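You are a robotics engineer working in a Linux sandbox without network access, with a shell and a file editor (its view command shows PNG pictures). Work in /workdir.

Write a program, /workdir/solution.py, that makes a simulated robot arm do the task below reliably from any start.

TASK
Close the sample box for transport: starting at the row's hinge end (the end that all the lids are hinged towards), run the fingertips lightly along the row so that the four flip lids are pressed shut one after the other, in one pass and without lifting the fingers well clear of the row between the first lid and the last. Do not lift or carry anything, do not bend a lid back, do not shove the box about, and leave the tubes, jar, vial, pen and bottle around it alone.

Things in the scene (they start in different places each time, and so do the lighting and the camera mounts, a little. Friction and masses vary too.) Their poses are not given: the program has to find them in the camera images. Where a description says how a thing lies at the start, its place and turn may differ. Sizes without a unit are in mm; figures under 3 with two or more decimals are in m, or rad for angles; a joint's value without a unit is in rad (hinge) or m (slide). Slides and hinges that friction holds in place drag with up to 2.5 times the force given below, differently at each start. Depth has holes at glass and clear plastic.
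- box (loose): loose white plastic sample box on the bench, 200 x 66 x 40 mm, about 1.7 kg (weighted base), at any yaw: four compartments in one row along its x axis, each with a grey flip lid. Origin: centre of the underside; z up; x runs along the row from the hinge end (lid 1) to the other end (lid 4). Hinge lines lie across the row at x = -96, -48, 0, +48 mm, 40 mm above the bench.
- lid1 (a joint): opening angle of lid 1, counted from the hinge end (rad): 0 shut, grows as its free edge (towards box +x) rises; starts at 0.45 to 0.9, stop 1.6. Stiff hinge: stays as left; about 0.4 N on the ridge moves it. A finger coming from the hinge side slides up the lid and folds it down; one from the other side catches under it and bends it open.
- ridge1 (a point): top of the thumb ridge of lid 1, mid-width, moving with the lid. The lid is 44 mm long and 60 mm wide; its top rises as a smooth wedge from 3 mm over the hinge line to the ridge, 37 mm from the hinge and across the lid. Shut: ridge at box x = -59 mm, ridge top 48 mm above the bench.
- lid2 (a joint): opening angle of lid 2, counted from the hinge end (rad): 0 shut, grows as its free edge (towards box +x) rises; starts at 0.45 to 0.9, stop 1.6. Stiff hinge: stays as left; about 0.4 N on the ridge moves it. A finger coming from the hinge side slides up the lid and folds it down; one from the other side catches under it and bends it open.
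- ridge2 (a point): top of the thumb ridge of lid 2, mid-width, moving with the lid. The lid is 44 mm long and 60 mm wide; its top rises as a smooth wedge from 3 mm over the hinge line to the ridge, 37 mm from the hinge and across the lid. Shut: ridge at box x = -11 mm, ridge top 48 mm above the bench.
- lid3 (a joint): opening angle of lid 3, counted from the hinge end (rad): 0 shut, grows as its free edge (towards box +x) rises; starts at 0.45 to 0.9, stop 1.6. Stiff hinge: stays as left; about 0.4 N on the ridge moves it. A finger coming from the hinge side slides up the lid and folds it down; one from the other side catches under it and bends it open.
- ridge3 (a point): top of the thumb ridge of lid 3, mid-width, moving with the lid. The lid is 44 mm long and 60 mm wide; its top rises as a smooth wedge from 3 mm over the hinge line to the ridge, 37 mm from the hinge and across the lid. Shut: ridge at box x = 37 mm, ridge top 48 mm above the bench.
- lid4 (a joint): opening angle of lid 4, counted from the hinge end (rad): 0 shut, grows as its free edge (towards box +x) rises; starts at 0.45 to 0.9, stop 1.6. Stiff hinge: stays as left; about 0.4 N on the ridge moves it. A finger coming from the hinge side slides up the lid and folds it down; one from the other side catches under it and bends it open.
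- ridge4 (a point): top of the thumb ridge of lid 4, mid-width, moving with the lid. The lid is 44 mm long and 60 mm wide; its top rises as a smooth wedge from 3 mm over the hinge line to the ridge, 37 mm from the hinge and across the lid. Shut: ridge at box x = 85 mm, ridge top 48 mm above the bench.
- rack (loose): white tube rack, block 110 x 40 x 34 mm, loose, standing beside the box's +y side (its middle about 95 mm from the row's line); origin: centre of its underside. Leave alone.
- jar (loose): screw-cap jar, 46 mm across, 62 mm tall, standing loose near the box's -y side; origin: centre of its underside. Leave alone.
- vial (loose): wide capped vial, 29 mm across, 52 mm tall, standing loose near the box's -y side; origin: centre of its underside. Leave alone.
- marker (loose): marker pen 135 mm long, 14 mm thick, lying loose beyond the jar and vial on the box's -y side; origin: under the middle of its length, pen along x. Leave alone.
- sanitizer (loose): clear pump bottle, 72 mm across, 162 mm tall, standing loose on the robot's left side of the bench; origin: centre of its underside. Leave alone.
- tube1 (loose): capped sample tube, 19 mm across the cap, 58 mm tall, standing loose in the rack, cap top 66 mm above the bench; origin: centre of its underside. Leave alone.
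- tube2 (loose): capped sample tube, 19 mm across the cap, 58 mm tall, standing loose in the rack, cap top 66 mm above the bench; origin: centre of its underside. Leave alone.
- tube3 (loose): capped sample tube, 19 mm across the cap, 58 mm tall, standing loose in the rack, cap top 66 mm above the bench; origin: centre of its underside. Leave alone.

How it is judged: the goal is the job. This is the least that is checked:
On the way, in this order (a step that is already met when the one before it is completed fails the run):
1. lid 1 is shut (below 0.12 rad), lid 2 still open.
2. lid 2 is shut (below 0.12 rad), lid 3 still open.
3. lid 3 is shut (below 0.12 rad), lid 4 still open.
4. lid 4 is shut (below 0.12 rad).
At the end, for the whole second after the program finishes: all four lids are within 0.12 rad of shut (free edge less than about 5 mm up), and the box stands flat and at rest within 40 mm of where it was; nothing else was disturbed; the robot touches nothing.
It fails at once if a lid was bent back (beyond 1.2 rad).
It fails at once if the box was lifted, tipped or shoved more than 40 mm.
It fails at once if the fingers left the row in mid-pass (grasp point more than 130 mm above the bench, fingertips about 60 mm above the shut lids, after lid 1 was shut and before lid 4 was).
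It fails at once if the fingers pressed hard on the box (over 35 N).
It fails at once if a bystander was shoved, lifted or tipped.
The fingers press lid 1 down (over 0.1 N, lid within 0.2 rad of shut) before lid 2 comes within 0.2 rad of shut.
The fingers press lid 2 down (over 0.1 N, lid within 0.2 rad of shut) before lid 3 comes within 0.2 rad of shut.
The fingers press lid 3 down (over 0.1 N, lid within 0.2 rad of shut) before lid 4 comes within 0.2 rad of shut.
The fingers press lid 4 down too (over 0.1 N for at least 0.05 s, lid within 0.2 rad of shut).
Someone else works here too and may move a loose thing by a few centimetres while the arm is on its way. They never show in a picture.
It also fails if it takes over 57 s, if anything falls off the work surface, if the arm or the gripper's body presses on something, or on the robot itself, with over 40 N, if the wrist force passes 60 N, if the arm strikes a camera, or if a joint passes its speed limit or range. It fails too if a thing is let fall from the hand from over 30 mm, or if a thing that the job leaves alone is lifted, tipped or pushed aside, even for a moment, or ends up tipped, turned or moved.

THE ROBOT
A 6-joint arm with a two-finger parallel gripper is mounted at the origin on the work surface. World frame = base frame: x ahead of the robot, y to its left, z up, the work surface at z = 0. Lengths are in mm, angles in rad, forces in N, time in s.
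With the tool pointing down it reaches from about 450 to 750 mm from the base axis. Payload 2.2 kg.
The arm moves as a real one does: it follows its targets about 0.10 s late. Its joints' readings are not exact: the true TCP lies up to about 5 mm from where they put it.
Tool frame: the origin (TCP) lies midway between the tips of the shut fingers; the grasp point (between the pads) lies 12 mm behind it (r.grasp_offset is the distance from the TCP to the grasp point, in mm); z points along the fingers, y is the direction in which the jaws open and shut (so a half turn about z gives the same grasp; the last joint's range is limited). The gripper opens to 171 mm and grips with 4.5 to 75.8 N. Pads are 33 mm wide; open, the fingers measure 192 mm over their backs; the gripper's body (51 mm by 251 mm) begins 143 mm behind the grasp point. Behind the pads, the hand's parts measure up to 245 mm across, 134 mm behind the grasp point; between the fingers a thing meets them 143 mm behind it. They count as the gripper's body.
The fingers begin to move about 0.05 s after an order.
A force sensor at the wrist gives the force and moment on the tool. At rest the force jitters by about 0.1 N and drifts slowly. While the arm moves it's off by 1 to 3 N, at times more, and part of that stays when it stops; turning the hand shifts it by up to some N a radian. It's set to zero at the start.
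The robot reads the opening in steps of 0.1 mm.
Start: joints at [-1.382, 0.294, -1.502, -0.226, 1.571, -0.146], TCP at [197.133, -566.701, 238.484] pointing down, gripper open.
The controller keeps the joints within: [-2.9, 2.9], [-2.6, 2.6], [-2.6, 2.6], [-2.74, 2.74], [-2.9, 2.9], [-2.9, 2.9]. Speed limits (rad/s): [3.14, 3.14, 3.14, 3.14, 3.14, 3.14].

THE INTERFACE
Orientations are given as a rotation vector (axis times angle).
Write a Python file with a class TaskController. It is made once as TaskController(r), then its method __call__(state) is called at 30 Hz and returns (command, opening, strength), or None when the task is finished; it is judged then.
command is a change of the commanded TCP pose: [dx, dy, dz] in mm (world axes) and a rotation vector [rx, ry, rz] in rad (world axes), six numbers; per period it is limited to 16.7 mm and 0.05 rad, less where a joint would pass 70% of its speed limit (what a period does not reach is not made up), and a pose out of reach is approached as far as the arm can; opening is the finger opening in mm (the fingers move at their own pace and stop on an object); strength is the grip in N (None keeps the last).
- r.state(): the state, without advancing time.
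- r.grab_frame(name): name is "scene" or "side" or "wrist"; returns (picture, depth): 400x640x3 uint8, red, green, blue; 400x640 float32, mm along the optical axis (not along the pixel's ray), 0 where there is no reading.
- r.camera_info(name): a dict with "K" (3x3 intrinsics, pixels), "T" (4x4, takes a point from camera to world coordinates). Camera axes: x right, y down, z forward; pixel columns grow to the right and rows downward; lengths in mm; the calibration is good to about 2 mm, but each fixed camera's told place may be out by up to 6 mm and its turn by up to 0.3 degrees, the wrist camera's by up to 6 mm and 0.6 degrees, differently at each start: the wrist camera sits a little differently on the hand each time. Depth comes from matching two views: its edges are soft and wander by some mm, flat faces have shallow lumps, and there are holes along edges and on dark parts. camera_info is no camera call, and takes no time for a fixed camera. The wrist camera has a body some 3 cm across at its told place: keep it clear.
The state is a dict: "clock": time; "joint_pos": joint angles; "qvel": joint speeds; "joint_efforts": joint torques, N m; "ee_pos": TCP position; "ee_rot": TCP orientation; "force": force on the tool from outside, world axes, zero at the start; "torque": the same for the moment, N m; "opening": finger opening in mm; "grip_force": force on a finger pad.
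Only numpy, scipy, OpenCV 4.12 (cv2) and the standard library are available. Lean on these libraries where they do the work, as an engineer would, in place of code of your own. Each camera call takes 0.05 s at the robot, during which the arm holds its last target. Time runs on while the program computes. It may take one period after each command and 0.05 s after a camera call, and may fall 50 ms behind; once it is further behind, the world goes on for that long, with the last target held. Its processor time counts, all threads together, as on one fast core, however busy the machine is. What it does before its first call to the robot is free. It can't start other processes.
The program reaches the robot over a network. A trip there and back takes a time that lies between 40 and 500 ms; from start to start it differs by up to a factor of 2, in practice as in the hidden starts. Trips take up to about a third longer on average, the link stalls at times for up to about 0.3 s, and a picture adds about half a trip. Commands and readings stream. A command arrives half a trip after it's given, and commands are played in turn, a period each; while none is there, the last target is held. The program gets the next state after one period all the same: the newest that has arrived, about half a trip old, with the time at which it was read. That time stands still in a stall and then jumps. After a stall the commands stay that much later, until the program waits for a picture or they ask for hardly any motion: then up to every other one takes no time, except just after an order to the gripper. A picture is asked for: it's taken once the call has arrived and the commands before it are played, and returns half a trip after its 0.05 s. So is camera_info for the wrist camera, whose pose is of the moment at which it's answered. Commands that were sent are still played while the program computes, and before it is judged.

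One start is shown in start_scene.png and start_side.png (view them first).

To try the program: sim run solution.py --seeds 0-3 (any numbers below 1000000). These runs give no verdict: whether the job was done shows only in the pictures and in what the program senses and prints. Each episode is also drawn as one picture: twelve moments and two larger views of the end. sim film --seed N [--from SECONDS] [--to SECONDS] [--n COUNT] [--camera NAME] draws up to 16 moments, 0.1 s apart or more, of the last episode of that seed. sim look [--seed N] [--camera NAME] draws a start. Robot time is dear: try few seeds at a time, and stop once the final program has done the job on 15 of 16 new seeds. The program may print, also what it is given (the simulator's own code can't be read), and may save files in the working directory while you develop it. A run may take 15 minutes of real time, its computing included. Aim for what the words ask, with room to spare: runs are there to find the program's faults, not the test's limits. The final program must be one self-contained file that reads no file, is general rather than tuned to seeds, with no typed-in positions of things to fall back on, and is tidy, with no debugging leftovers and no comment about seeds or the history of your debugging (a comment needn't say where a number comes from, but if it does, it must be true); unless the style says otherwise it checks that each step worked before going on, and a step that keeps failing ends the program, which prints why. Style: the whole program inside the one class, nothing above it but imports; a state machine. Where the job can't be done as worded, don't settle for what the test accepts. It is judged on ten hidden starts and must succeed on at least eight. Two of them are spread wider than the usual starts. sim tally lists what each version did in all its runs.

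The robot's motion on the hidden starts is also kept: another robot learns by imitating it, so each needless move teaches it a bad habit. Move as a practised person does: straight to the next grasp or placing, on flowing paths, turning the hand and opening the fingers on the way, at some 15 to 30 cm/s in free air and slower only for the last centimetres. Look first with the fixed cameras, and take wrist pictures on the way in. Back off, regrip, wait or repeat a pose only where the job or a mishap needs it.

View /workdir/start_scene.png

View /workdir/start_side.png

```bash
cd /workdir; ls -la; sim --help; sim run --help; sim look --help; sim film --help; nproc; python3 -c "import matplotlib; print('mpl')"
```

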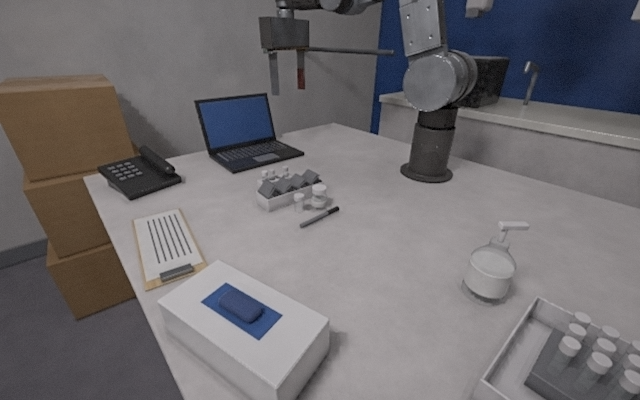

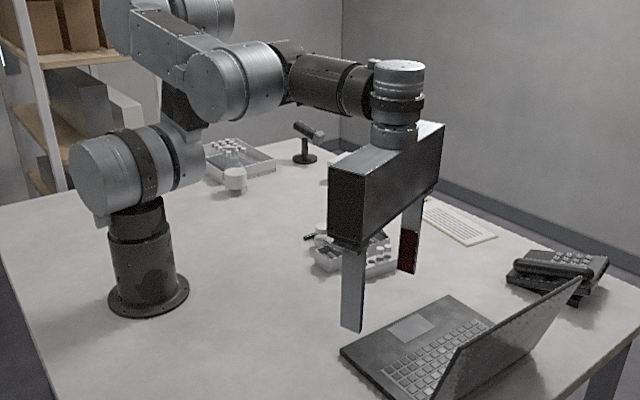

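```text
total 700
drwxr-xr-x  3 agent agent   4096 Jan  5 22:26 .
drwxr-xr-x 23 root  root    4096 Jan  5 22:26 ..
drwxr-xr-x  2 agent agent   4096 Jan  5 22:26 pics
-rw-r--r--  1 agent agent 324845 Jan  1  1970 start_scene.png
-rw-r--r--  1 agent agent 376680 Jan  1  1970 start_side.png
usage: sim [-h] {run,look,film,tally} ...

positional arguments:
  {run,look,film,tally}

options:
  -h, --help            show this help message and exit
usage: sim run [-h] [--seeds SEEDS] [--film] program

positional arguments:
  program

options:
  -h, --help     show this help message and exit
  --seeds SEEDS
  --film
usage: sim look [-h] [--seed SEED] [--camera CAMERA]

options:
  -h, --help       show this help message and exit
  --seed SEED
  --camera CAMERA
usage: sim film [-h] [--seed SEED] [--from START] [--to STOP] [--n N]
                [--camera CAMERA]

options:
  -h, --help       show this help message and exit
  --seed SEED
  --from START
  --to STOP
  --n N
  --camera CAMERA
4
Traceback (most recent call last):
  File "<string>", line 1, in <module>
    import matplotlib; print('mpl')
    ^^^^^^^^^^^^^^^^^
ModuleNotFoundError: No module named 'matplotlib'
```

```bash
cd /workdir; mkdir -p d; cat > probe.py <<'E'
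import numpy as np, os, pickle, time
class TaskController:
    def __init__(s,r): s.r=r
    def __call__(s,st):
        o={'st':st}
        for n in ('scene','side','wrist'):
            t=s.r.state()['clock']
            o[n]=s.r.grab_frame(n)+(s.r.camera_info(n),)
            print(n,t,s.r.state()['clock'])
        k=len(os.listdir('d'))
        if k==0:
            print(st, s.r.grasp_offset)
            for n in ('scene','side','wrist'): print(o[n][2])
        pickle.dump(o,open('d/p%d.pkl'%(int(o['scene'][0].sum())%100000),'wb'))
        print(int(o['scene'][0].sum())%100000)
        return None
E
time sim run probe.py --seeds 0-5; ls d pics
```

```text
seed 0: ran (2.22 s)
  peaks (forces smoothed over 0.04 s; joint_speed as a share of its limit): {'wrist_N': 0.31, 'joint_speed': 0.0}
  printed:
    scene 0.0 0.1917
    side 0.1917 0.4333
    wrist 0.4333 0.85
    53048
seed 1: ran (2.28 s)
  peaks (forces smoothed over 0.04 s; joint_speed as a share of its limit): {'wrist_N': 0.31, 'joint_speed': 0.0}
  printed:
    scene 0.0 0.1917
    side 0.1917 0.45
    wrist 0.45 0.9083
    7126
seed 2: ran (2.48 s)
  peaks (forces smoothed over 0.04 s; joint_speed as a share of its limit): {'wrist_N': 0.31, 'joint_speed': 0.0}
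  printed:
    scene 0.0 0.275
    side 0.275 0.5833
    wrist 0.5833 1.0917
    24015
seed 3: ran (2.13 s)
  peaks (forces smoothed over 0.04 s; joint_speed as a share of its limit): {'wrist_N': 0.31, 'joint_speed': 0.0}
  printed:
    scene 0.0 0.175
    side 0.175 0.4167
    wrist 0.4167 0.775
    {'clock': 0.0, 'joint_pos': array([-1.38236724,  0.30208423, -1.51238011, -0.22020327,  1.57090593,
           -0.14629957]), 'qvel': array([-0.00376384,  0.00523536, -0.0054661 ,  0.00510489, -0.0024506 ,
           -0.00036388]), 'joint_efforts': array([-3.01075044e-02, -4.32030042e+01,  2.76828944e+01, -6.34271054e+00,
           -4.26319005e-02, -1.38203602e-03]), 'ee_pos': array([ 195.93557881, -560.45743353,  227.64395965]), 'ee_rot': array([-2.54706758,  1.8108272 ,  0.0263495 ]), 'force': array([0., 0., 0.]), 'torque': array([-0.0067376 ,  0.00105529,  0.00513624]), 'grip_force': 0.0, 'opening': 171.462} 11.5
    {'K': array([[298.52957138,   0.        , 319.80899044],
           [  0.        , 298.52957138, 203.97474301],
           [  0.        ,   0.        ,   1.        ]]), 'T': array([[-7.55358940e-01,  3.36461467e-01, -5.62340247e-01,
             9.52805424e+02],
           [ 6.55270481e-01,  3.78230244e-01, -6.53882619e-01,
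             4.82252504e+02],
           [-7.31221681e-03, -8.62401046e-01, -5.06172863e-01,
             4.27445406e+02],
           [ 0.00000000e+00,  0.00000000e+00,  0.00000000e+00,
             1.00000000e+00]])}
    {'K': array([[516.90122645,   0.        , 319.77875067],
           [  0.        , 516.90122645, 202.09064652],
           [  0.        ,   0.        ,   1.        ]]), 'T': array([[ 7.76134585e-01, -2.59450428e-01,  5.74717828e-01,
            -2.94008941e+02],
           [-6.30442278e-01, -3.37429459e-01,  6.99059293e-01,
            -1.00556049e+03],
           [ 1.25554933e-02, -9.04890510e-01, -4.25459192e-01,
             6.92690313e+02],
           [ 0.00000000e+00,  0.00000000e+00,  0.00000000e+00,
             1.00000000e+00]])}
    {'K': array([[448.1098662 ,   0.        , 325.85779583],
           [  0.        , 448.1098662 , 195.52910828],
           [  0.        ,   0.        ,   1.        ]]), 'T': array([[-9.44312411e-01, -3.19602673e-01, -7.82828356e-02,
             2.15321307e+02],
           [-3.29037159e-01,  9.15040456e-01,  2.33314191e-01,
            -6.43545699e+02],
           [-2.93587756e-03,  2.46079448e-01, -9.69245215e-01,
             4.64785557e+02],
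           [ 0.00000000e+00,  0.00000000e+00,  0.00000000e+00,
             1.00000000e+00]])}
    80196
seed 4: ran (2.51 s)
  peaks (forces smoothed over 0.04 s; joint_speed as a share of its limit): {'wrist_N': 0.31, 'joint_speed': 0.0}
  printed:
    scene 0.0 0.25
    side 0.25 0.575
    wrist 0.575 1.1083
    19117
seed 5: ran (2.2 s)
  peaks (forces smoothed over 0.04 s; joint_speed as a share of its limit): {'wrist_N': 0.31, 'joint_speed': 0.0}
  printed:
    scene 0.0 0.1167
    side 0.1167 0.5083
    wrist 0.5083 0.8417
    9278
6 run
d:
p19117.pkl
p24015.pkl
p53048.pkl
p7126.pkl
p80196.pkl
p9278.pkl

pics:

real	0m7.155s
user	0m0.026s
sys	0m0.000s
```

```bash
cd /workdir; i=0; for k in 53048 7126 24015 80196 19117 9278; do mv d/p$k.pkl d/s$i.pkl; i=$((i+1)); done
cat > v.py <<'E'
import pickle,numpy as np,cv2
rows=[]
for i in range(6):
    o=pickle.load(open(f'd/s{i}.pkl','rb'))
    rows.append(np.hstack([o[n][0][...,::-1] for n in('scene','side','wrist')]))
    print(o['st']['ee_pos'],o['st']['joint_pos'],o['scene'][2]['T'][:3,3],o['side'][2]['T'][:3,3])
    from scipy.spatial.transform import Rotation as R
    Rm=R.from_rotvec(o['st']['ee_rot']).as_matrix();T=o['wrist'][2]['T']
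    print(np.round(Rm,3),np.round(Rm.T@T[:3,:3],3),Rm.T@(T[:3,3]-o['st']['ee_pos']))
cv2.imwrite('a.png',np.vstack(rows[:3]));cv2.imwrite('b.png',np.vstack(rows[3:]))
E
python3 v.py
```

View /workdir/a.png

View /workdir/b.png

```text
[ 195.93405928 -560.45881321  227.64564044] [-1.38236906  0.30208321 -1.5123778  -0.220203    1.57090378 -0.14630237] [934.27327219 491.53631725 440.40126351] [ -273.55537747 -1029.41483842   691.99476028]
[[ 0.328 -0.945 -0.004]
 [-0.944 -0.328  0.023]
 [-0.023 -0.004 -1.   ]] [[ 0.001 -0.975 -0.223]
 [ 1.     0.     0.001]
 [-0.001 -0.223  0.975]] [  79.32673374    8.13253889 -239.1202022 ]
[ 195.9348397  -560.45813057  227.64430242] [-1.38236774  0.30208442 -1.51237964 -0.22020432  1.57090415 -0.14629887] [937.06669311 470.1225525  402.02669274] [ -273.98868082 -1015.08593139   706.41310727]
[[ 0.328 -0.945 -0.004]
 [-0.944 -0.328  0.023]
 [-0.023 -0.004 -1.   ]] [[ 0.001 -0.975 -0.223]
 [ 1.     0.     0.001]
 [-0.001 -0.223  0.975]] [  79.32775531    8.13620015 -239.15534341]
[ 195.93537759 -560.45781291  227.64443911] [-1.38236596  0.30208446 -1.51237879 -0.22020312  1.57090272 -0.14629781] [953.58159266 497.69323773 426.17051638] [ -277.71523716 -1011.1546868    728.16975516]
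[[ 0.328 -0.945 -0.004]
 [-0.944 -0.328  0.023]
 [-0.023 -0.004 -1.   ]] [[ 0.001 -0.975 -0.223]
 [ 1.     0.     0.001]
 [-0.001 -0.223  0.975]] [  79.32435512    8.14775654 -239.14925822]
[ 195.93557881 -560.45743353  227.64395965] [-1.38236724  0.30208423 -1.51238011 -0.22020327  1.57090593 -0.14629957] [952.80542422 482.25250419 427.44540602] [ -294.00894056 -1005.56049139   692.69031251]
[[ 0.328 -0.945 -0.004]
 [-0.944 -0.328  0.023]
 [-0.023 -0.004 -1.   ]] [[ 0.001 -0.975 -0.224]
 [ 1.     0.     0.001]
 [-0.001 -0.224  0.975]] [  79.32137277    8.14530746 -239.0760914 ]
[ 195.93500723 -560.4575656   227.64405343] [-1.38236743  0.30208447 -1.51237916 -0.22020222  1.57090443 -0.14629966] [950.37676184 507.33538667 427.08575891] [ -258.35548022 -1042.22905614   720.95590883]
[[ 0.328 -0.945 -0.004]
 [-0.944 -0.328  0.023]
 [-0.023 -0.004 -1.   ]] [[ 0.001 -0.975 -0.223]
 [ 1.     0.     0.001]
 [-0.001 -0.223  0.975]] [  79.32766748    8.14458237 -239.12901547]
[ 195.93542998 -560.45846312  227.6453674 ] [-1.38236714  0.30208307 -1.51237951 -0.22020529  1.57090468 -0.14630132] [940.60493398 479.33147236 426.27494806] [ -290.96355456 -1018.39692713   711.85818286]
[[ 0.328 -0.945 -0.004]
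 [-0.944 -0.328  0.023]
 [-0.023 -0.004 -1.   ]] [[ 0.001 -0.975 -0.223]
 [ 1.     0.     0.001]
 [-0.001 -0.223  0.975]] [  79.32253802    8.14245201 -239.11205154]
```

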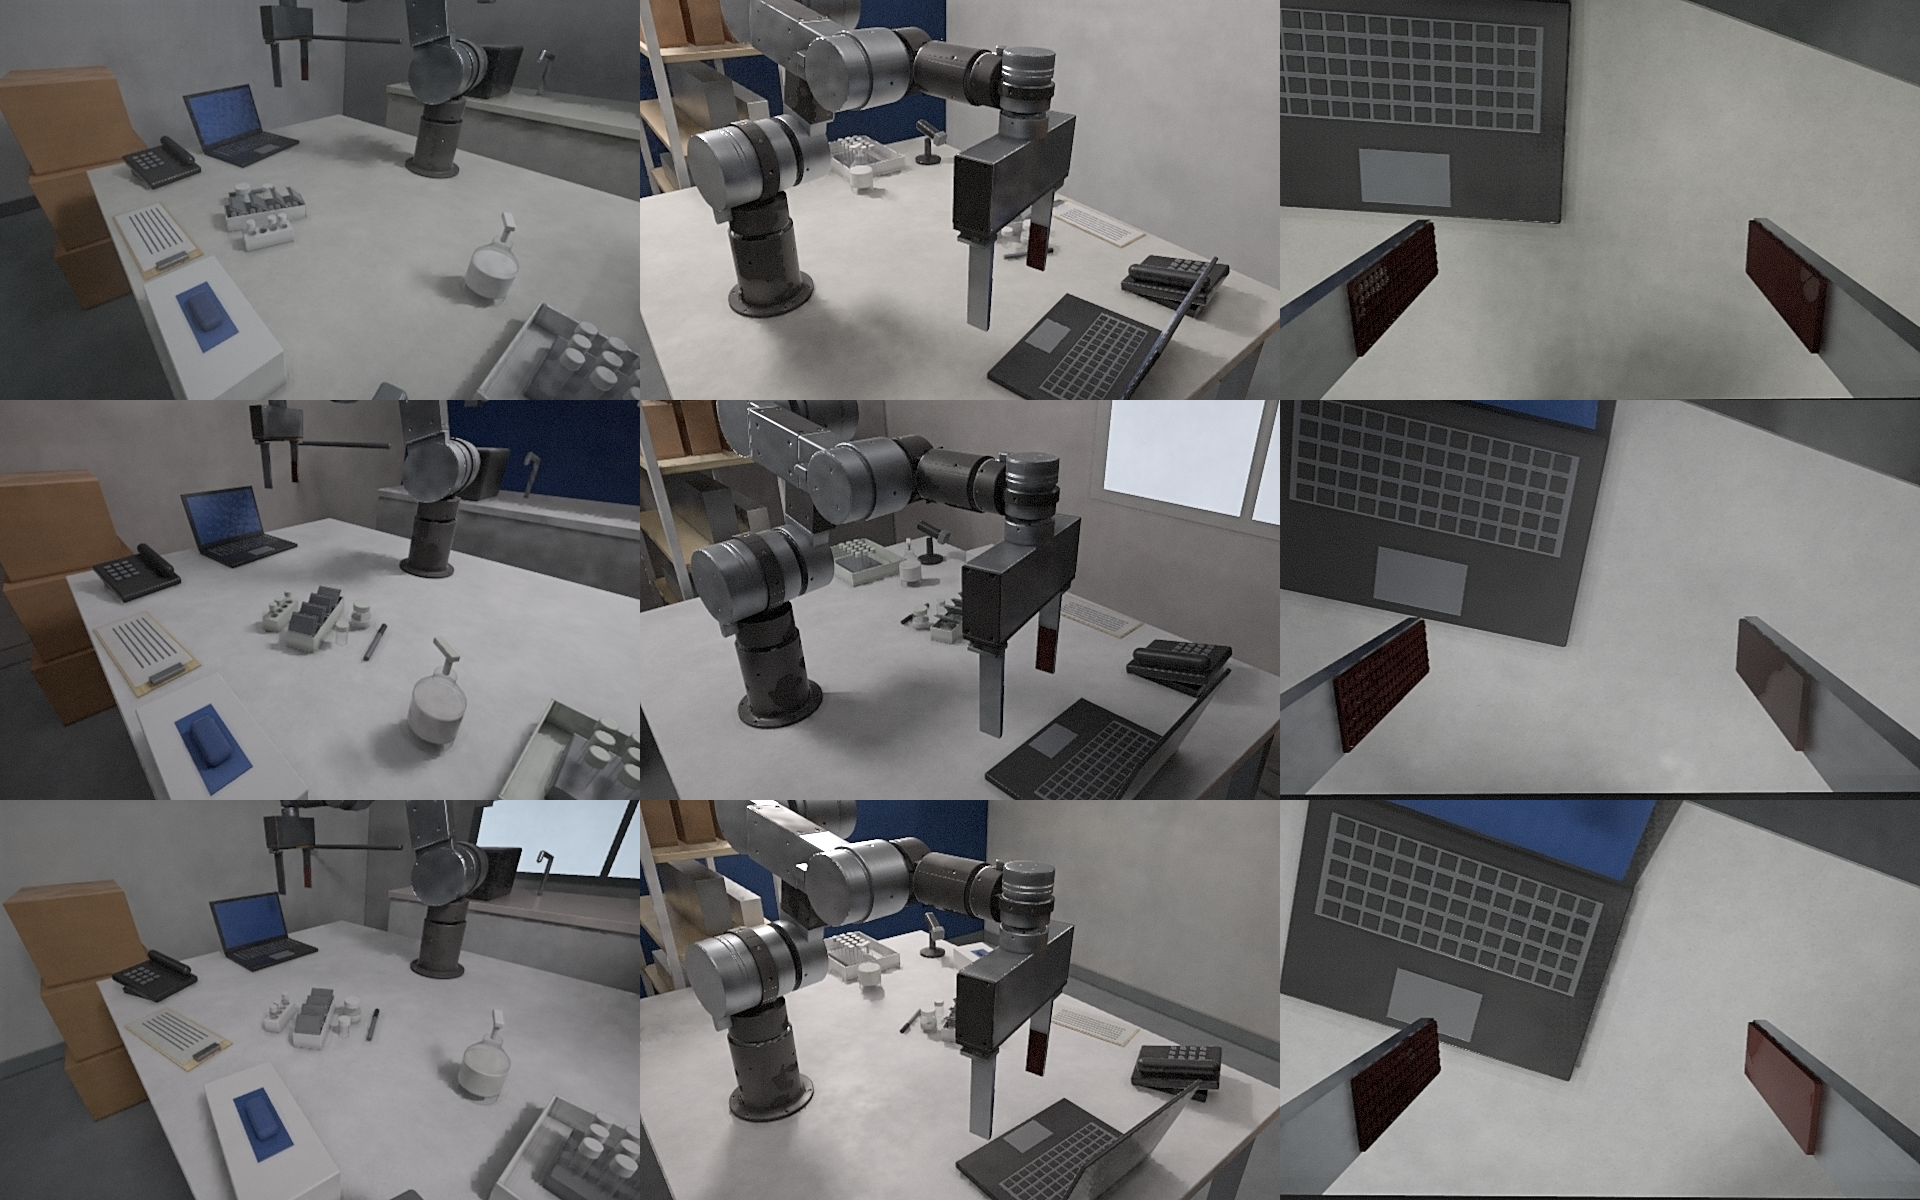

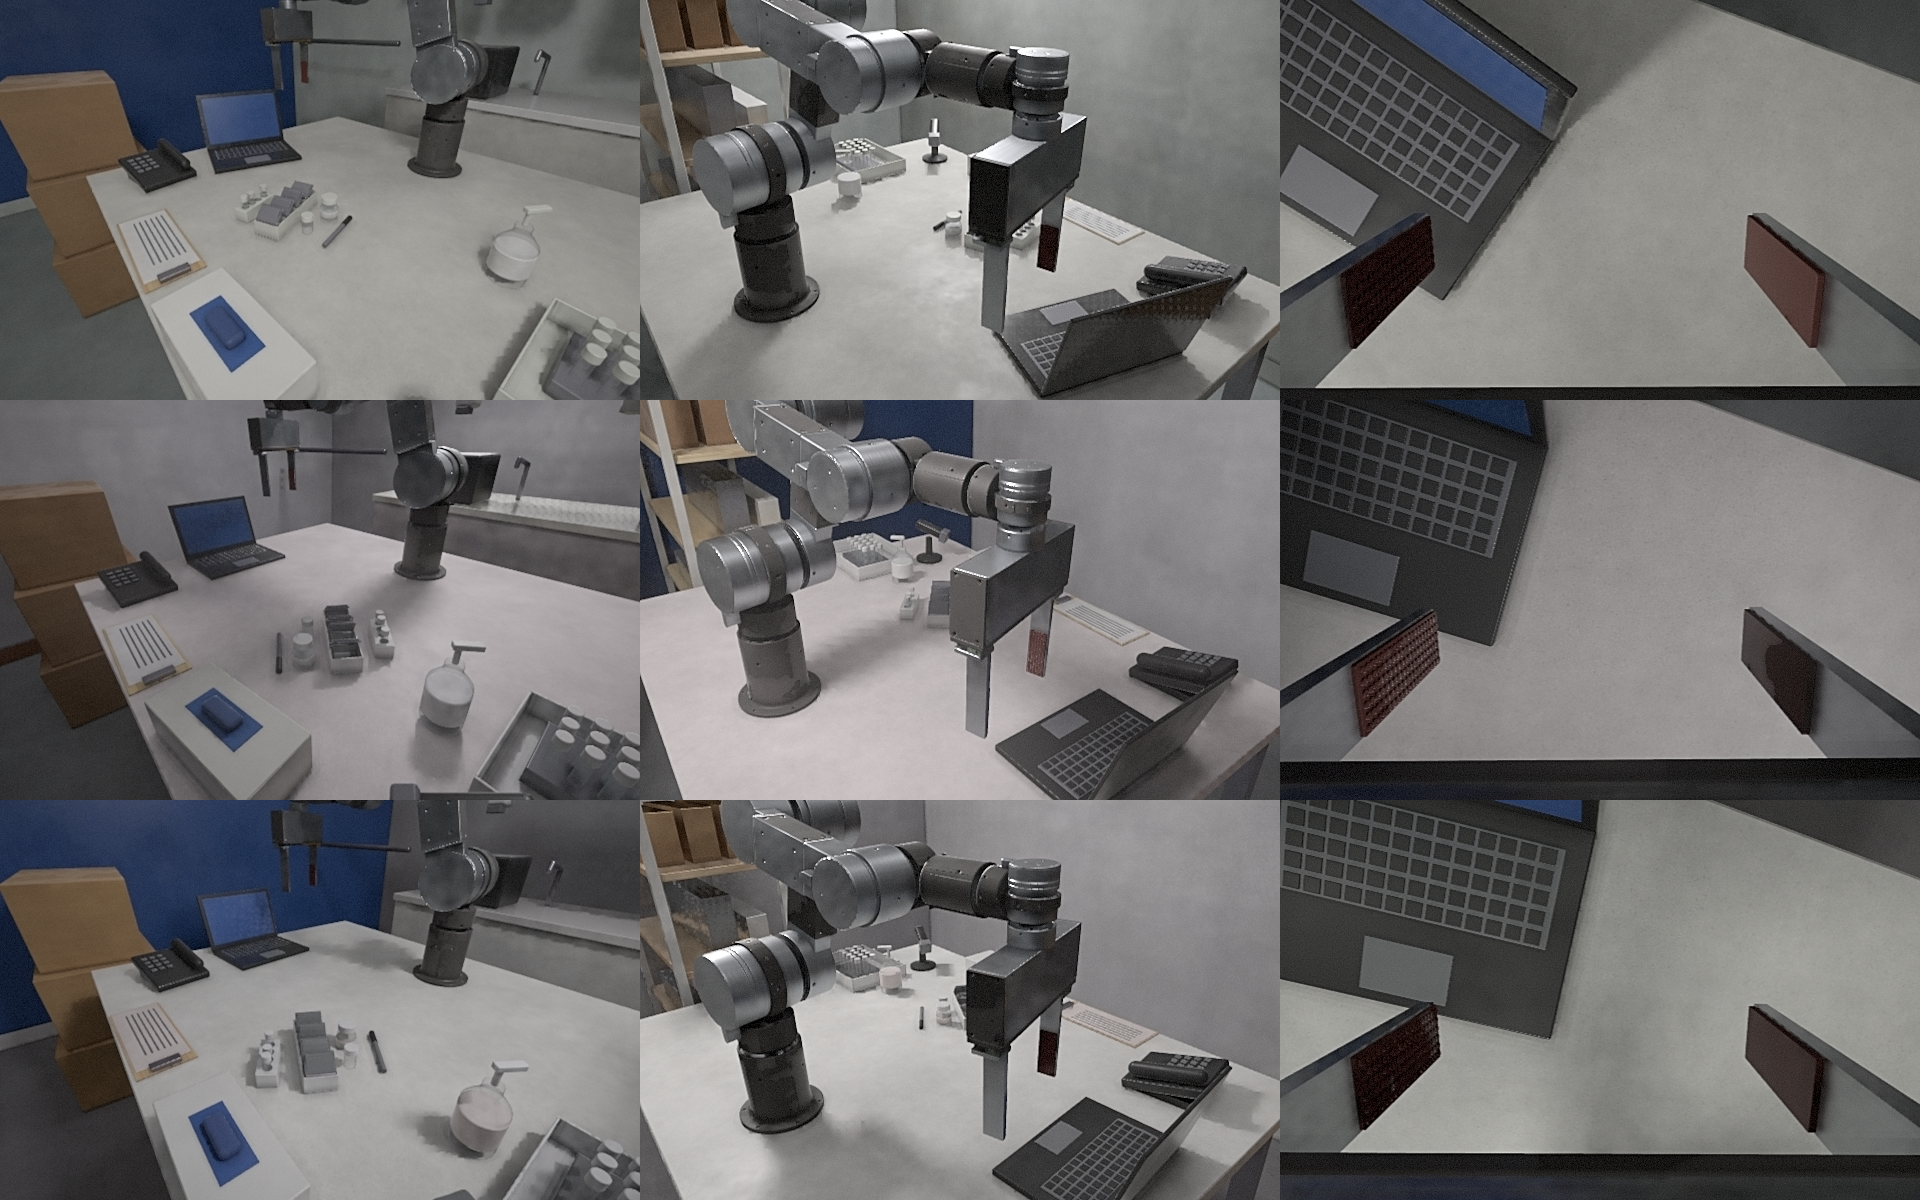

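```bash
cd /workdir; cat > u.py <<'E'
import pickle,numpy as np,cv2
def cloud(f):
    im,d,ci=f;K=ci['K'];T=ci['T']
    v,u=np.mgrid[:400,:640]
    P=np.stack([(u-K[0,2])/K[0,0]*d,(v-K[1,2])/K[1,1]*d,d],-1)@T[:3,:3].T+T[:3,3]
    return P,d>0
def col(z,lo,hi): return cv2.applyColorMap(np.clip((z-lo)/(hi-lo)*255,0,255).astype(np.uint8),cv2.COLORMAP_TURBO)
E
cat > v.py <<'E'
from u import *
rows=[];r2=[]
for i in range(6):
    o=pickle.load(open(f'd/s{i}.pkl','rb'))
    P,m=cloud(o['scene'])
    p=P[m]; p=p[(p[:,0]>0)&(p[:,0]<1000)&(abs(p[:,1])<800)&(p[:,2]<300)&(p[:,2]>-30)]
    p=p[np.argsort(p[:,2])]
    H=np.full((400,640),-20.);H[(p[:,0]/2.5).astype(int),((p[:,1]+800)/2.5).astype(int)]=p[:,2]
    rows.append(col(H,-20,120))
    c=col(P[...,2],-10,90);c[~m]=0
    r2.append(cv2.resize(np.vstack([o['scene'][0][170:300,200:410,::-1],c[170:300,200:410]]),None,fx=3,fy=3,interpolation=0))
cv2.imwrite('a.png',np.vstack([np.hstack(rows[:3]),np.hstack(rows[3:])]))
cv2.imwrite('b.png',np.vstack([np.hstack(r2[:3]),np.hstack(r2[3:])]))
E
python3 v.py
```

View /workdir/a.png

View /workdir/b.png

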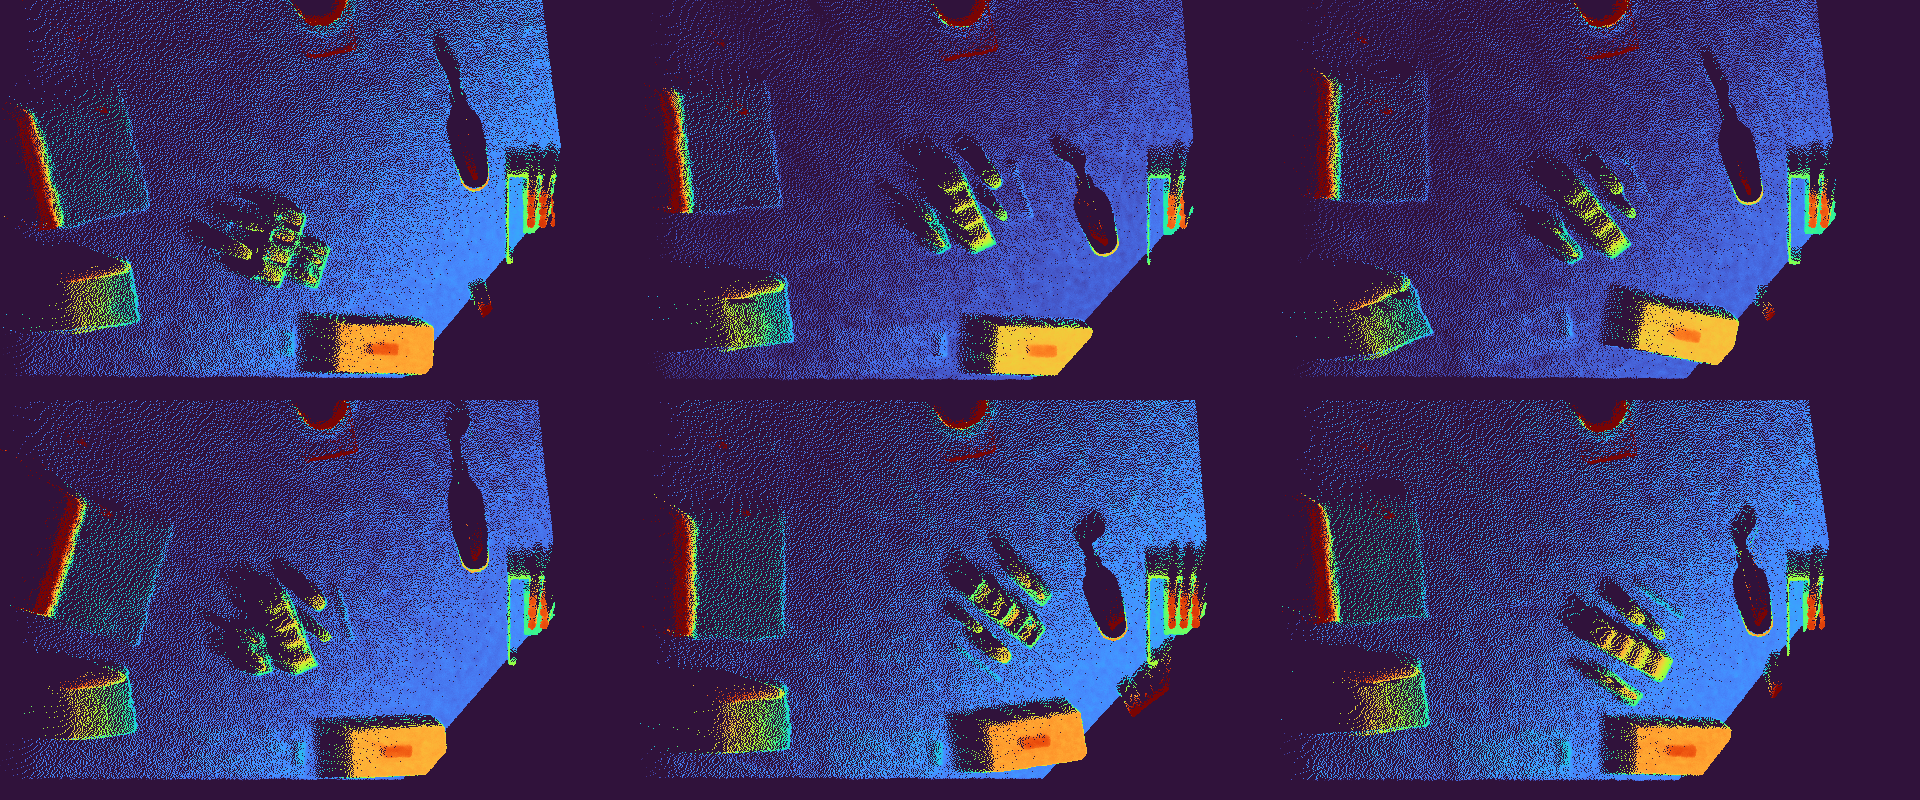

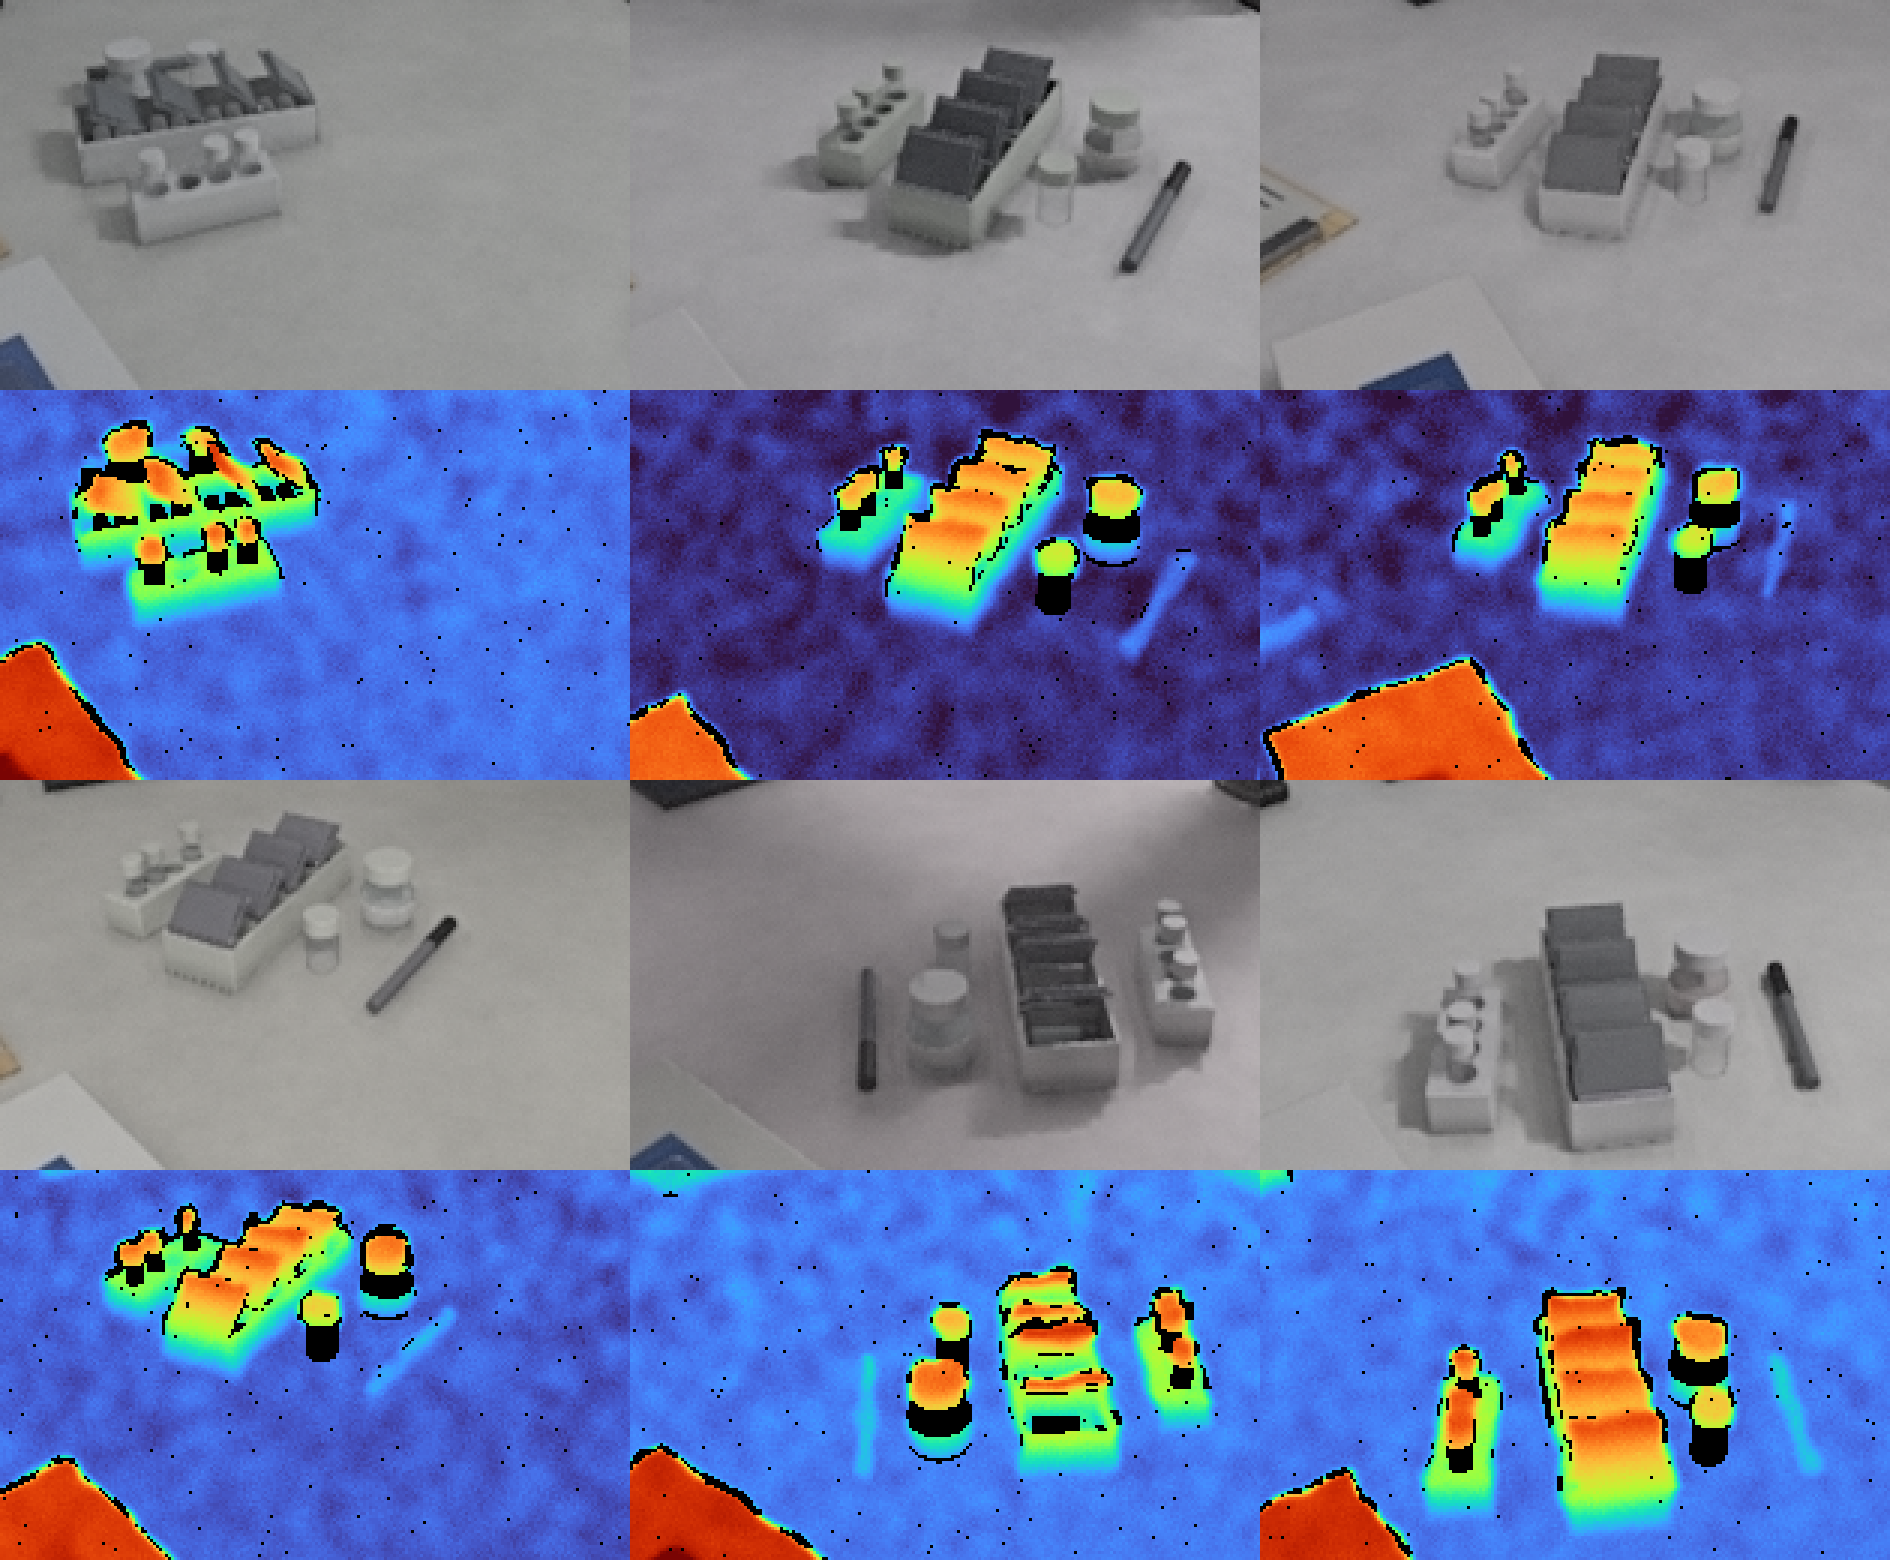

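```bash
cd /workdir; cat > vis.py <<'E'
import cv2
import numpy as np
from scipy import ndimage
from scipy.optimize import least_squares
from scipy.spatial.transform import Rotation


class Vis:
    HALF_LENGTH, HALF_WIDTH, RIM_Z = 100.0, 33.0, 40.0
    HINGES = np.array([-96.0, -48.0, 0.0, 48.0])
    LID_LENGTH, LID_HALF_WIDTH, LID_THICKNESS = 44.0, 30.0, 3.0
    RIDGE_X, RIDGE_Z = 37.0, 48.0

    @staticmethod
    def bench_points(depth, K, T):
        """World points of a depth image, with z measured from the bench as seen in it."""
        v, u = np.nonzero(depth)
        rays = np.c_[u, v, np.ones(len(u))] @ np.linalg.inv(K).T
        points = (rays * depth[v, u, None]) @ T[:3, :3].T + T[:3, 3]
        reach = np.hypot(points[:, 0], points[:, 1])
        points = points[(reach > 250) & (reach < 900) & (points[:, 2] > -25) & (points[:, 2] < 200)]
        basis = np.c_[points[:, :2], np.ones(len(points))]
        some, height = basis[::13], points[::13, 2]
        plane = np.zeros(3)
        for band in (18, 9, 5, 3, 3):
            flat = np.abs(height - some @ plane) < band
            plane = np.linalg.lstsq(some[flat], height[flat], rcond=None)[0]
        points[:, 2] -= basis @ plane
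        return points, plane

    @staticmethod
    def to_box(points, pose):
        c, s = np.cos(pose[2]), np.sin(pose[2])
        dx, dy = points[:, 0] - pose[0], points[:, 1] - pose[1]
        return c * dx + s * dy, c * dy - s * dx, points[:, 2]

    def footprint(self, points):
        """Best (x, y, yaw) of a free-standing, box-sized block in the height map, and its score."""
        cell = 4.0
        corner = points[:, :2].min(axis=0)
        index = np.rint((points[:, :2] - corner) / cell).astype(int)
        top = np.full(index.max(axis=0) + 1, -np.inf)
        np.maximum.at(top, tuple(index.T), points[:, 2])
        gap, nearest = ndimage.distance_transform_edt(np.isinf(top), return_indices=True)
        top, seen = top[tuple(nearest)], gap < 1.5
        inside = (seen * np.where((top > 28) & (top < 88), 1, np.where((top < 6) | (top > 88), -2, 0))).astype(np.float32)
        raised = (seen & (top > 20)).astype(np.float32)
        gx, gy = np.mgrid[-34:35, -34:35] * cell
        best = (-np.inf, None)
        for yaw in np.arange(0, np.pi, np.pi / 30):
            c, s = np.cos(yaw), np.sin(yaw)
            out = np.maximum(np.abs(c * gx + s * gy) - self.HALF_LENGTH, np.abs(c * gy - s * gx) - self.HALF_WIDTH)
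            body, ring = (out < 0).astype(np.float32), ((out > 8) & (out < 22)).astype(np.float32)
            score = (cv2.filter2D(inside, -1, body / body.sum(), borderType=cv2.BORDER_CONSTANT)
                     - 1.5*cv2.filter2D(raised, -1, ring / ring.sum(), borderType=cv2.BORDER_CONSTANT))
            self.allsc=score if yaw==0 else np.maximum(score,self.allsc)
            at = np.unravel_index(score.argmax(), score.shape)
            if score[at] > best[0]:
                best = (score[at], np.r_[corner + cell * np.array(at), yaw]); self.at=at
        return best

    def misfit(self, model, points):
        """Distance of each point from the box model (x, y, yaw, four lid angles)."""
        x, y, z = self.to_box(points, model)
        body = np.maximum.reduce([np.abs(x) - self.HALF_LENGTH, np.abs(y) - self.HALF_WIDTH, z - self.RIM_Z])
        dx, dz = x - self.HINGES[:, None], z - self.RIM_Z
        c, s = np.cos(model[3:, None]), np.sin(model[3:, None])
        along, up = c * dx + s * dz, c * dz - s * dx
        wedge = (self.RIDGE_Z - self.RIM_Z - self.LID_THICKNESS) / self.RIDGE_X
        lids = np.maximum.reduce([-along, along - self.LID_LENGTH, -up, up - self.LID_THICKNESS - wedge * along])
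        lids = np.maximum(lids, np.abs(y) - self.LID_HALF_WIDTH).min(axis=0)
        return np.minimum(np.maximum(body, -2.0), lids)

    def fit(self, points, pose, angle):
        model = np.r_[pose, np.full(4, angle)]
        for _ in range(2):
            x, y, z = self.to_box(points, model)
            near = points[(np.abs(x) < self.HALF_LENGTH + 15) & (np.abs(y) < self.HALF_WIDTH + 9) & (z > 15) & (z < 90)]
            near = near[::len(near) // 1200 + 1]
            fit = least_squares(self.misfit, model, args=(near,), loss="soft_l1", f_scale=2.0,
                            x_scale=[1, 1, 0.01] + [0.03] * 4, max_nfev=12, ftol=1e-3)
            model = fit.x
        return fit.cost / len(near), model
E
cat >> u.py <<'E'
def draw(f,m,sc=3,plane=np.zeros(3)):
    im=cv2.resize(f[0][...,::-1].copy(),None,fx=sc,fy=sc);K=f[2]['K'];Ti=np.linalg.inv(f[2]['T'])
    c,s=np.cos(m[2]),np.sin(m[2])
    def pr(q):
        q=np.array(q,float);w=np.c_[m[0]+c*q[:,0]-s*q[:,1],m[1]+s*q[:,0]+c*q[:,1],q[:,2]]
        w[:,2]+=w[:,:2]@plane[:2]+plane[2]
        p=(w@Ti[:3,:3].T+Ti[:3,3])@K.T;return ((p[:,:2]/p[:,2:]+.5)*sc).astype(np.int32)
    cv2.polylines(im,[pr([(-100,-33,40),(100,-33,40),(100,33,40),(-100,33,40)])],1,(0,255,0))
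    for h,a in zip((-96,-48,0,48),m[3:]):
        e=h+44*np.cos(a)-3*np.sin(a),40+44*np.sin(a)+3*np.cos(a)
        cv2.polylines(im,[pr([(h,-30,42),(e[0],-30,e[1]),(e[0],30,e[1]),(h,30,42)])],1,(0,0,255) if h==-96 else (0,255,255))
    return im,pr([(0,0,40)])[0]
E
cat > t.py <<'E'
from u import *;from vis import *;import time,glob
np.set_printoptions(precision=2,suppress=True,linewidth=200)
V=Vis();ims=[]
for i in range(6):
    f=pickle.load(open(f'd/s{i}.pkl','rb'))['scene']
    t=time.process_time();p,pl=V.bench_points(f[1],f[2]['K'],f[2]['T']);t1=time.process_time()
    sc,pose=V.footprint(p);t2=time.process_time()
    fs=sorted([V.fit(p,pose+[0,0,k],.68) for k in(0,np.pi)],key=lambda a:a[0]);t3=time.process_time()
    a=V.allsc.copy();a[max(0,V.at[0]-20):V.at[0]+20,V.at[1]-20:V.at[1]+20]=-9
    print(i,np.array([sc,a.max()]),pose,np.array([fs[0][0],fs[1][0]]),fs[0][1],fs[1][1][3:],np.diff([t,t1,t2,t3]))
    im,c=draw(f,fs[0][1],4,pl);ims.append(im[c[1]-200:c[1]+200,c[0]-250:c[0]+250])
cv2.imwrite('a.png',np.vstack([np.hstack(ims[:3]),np.hstack(ims[3:])]))
E
OMP_NUM_THREADS=1 python3 t.py
```

View /workdir/a.png

```text
0 [0.47 0.38] [616.19 -98.14   2.83] [1.49 2.67] [615.91 -97.06   5.91   0.54   0.65   0.45   0.43] [0.35 0.46 0.51 0.39] [0.02 0.43 0.02]
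1 [0.77 0.44] [528.65  12.75   0.42] [2.32 4.35] [535.63  18.74   3.58   0.69   0.7    0.69   0.54] [0.56 0.57 0.6  0.5 ] [0.02 0.42 0.01]
2 [0.83 0.33] [548.57 -14.31   0.63] [2.25 4.44] [551.8   -9.02   3.8    0.65   0.72   0.56   0.48] [0.52 0.57 0.55 0.47] [0.02 0.43 0.01]
3 [0.7  0.47] [580.21 -79.49   0.42] [2.03 3.7 ] [587.27 -74.14   3.51   0.54   0.55   0.62   0.44] [0.45 0.5  0.48 0.43] [0.01 0.43 0.01]
4 [0.8  0.33] [528.89 115.13   0.94] [1.46 2.5 ] [533.18 117.62   0.91   0.67   0.66   0.89   0.69] [0.43 0.5  0.35 0.4 ] [0.02 0.43 0.02]
5 [0.87 0.46] [625.69  76.29   1.05] [2.07 4.56] [630.47  85.08   4.21   0.55   0.45   0.64   0.6 ] [0.5  0.5  0.44 0.43] [0.01 0.43 0.02]
```

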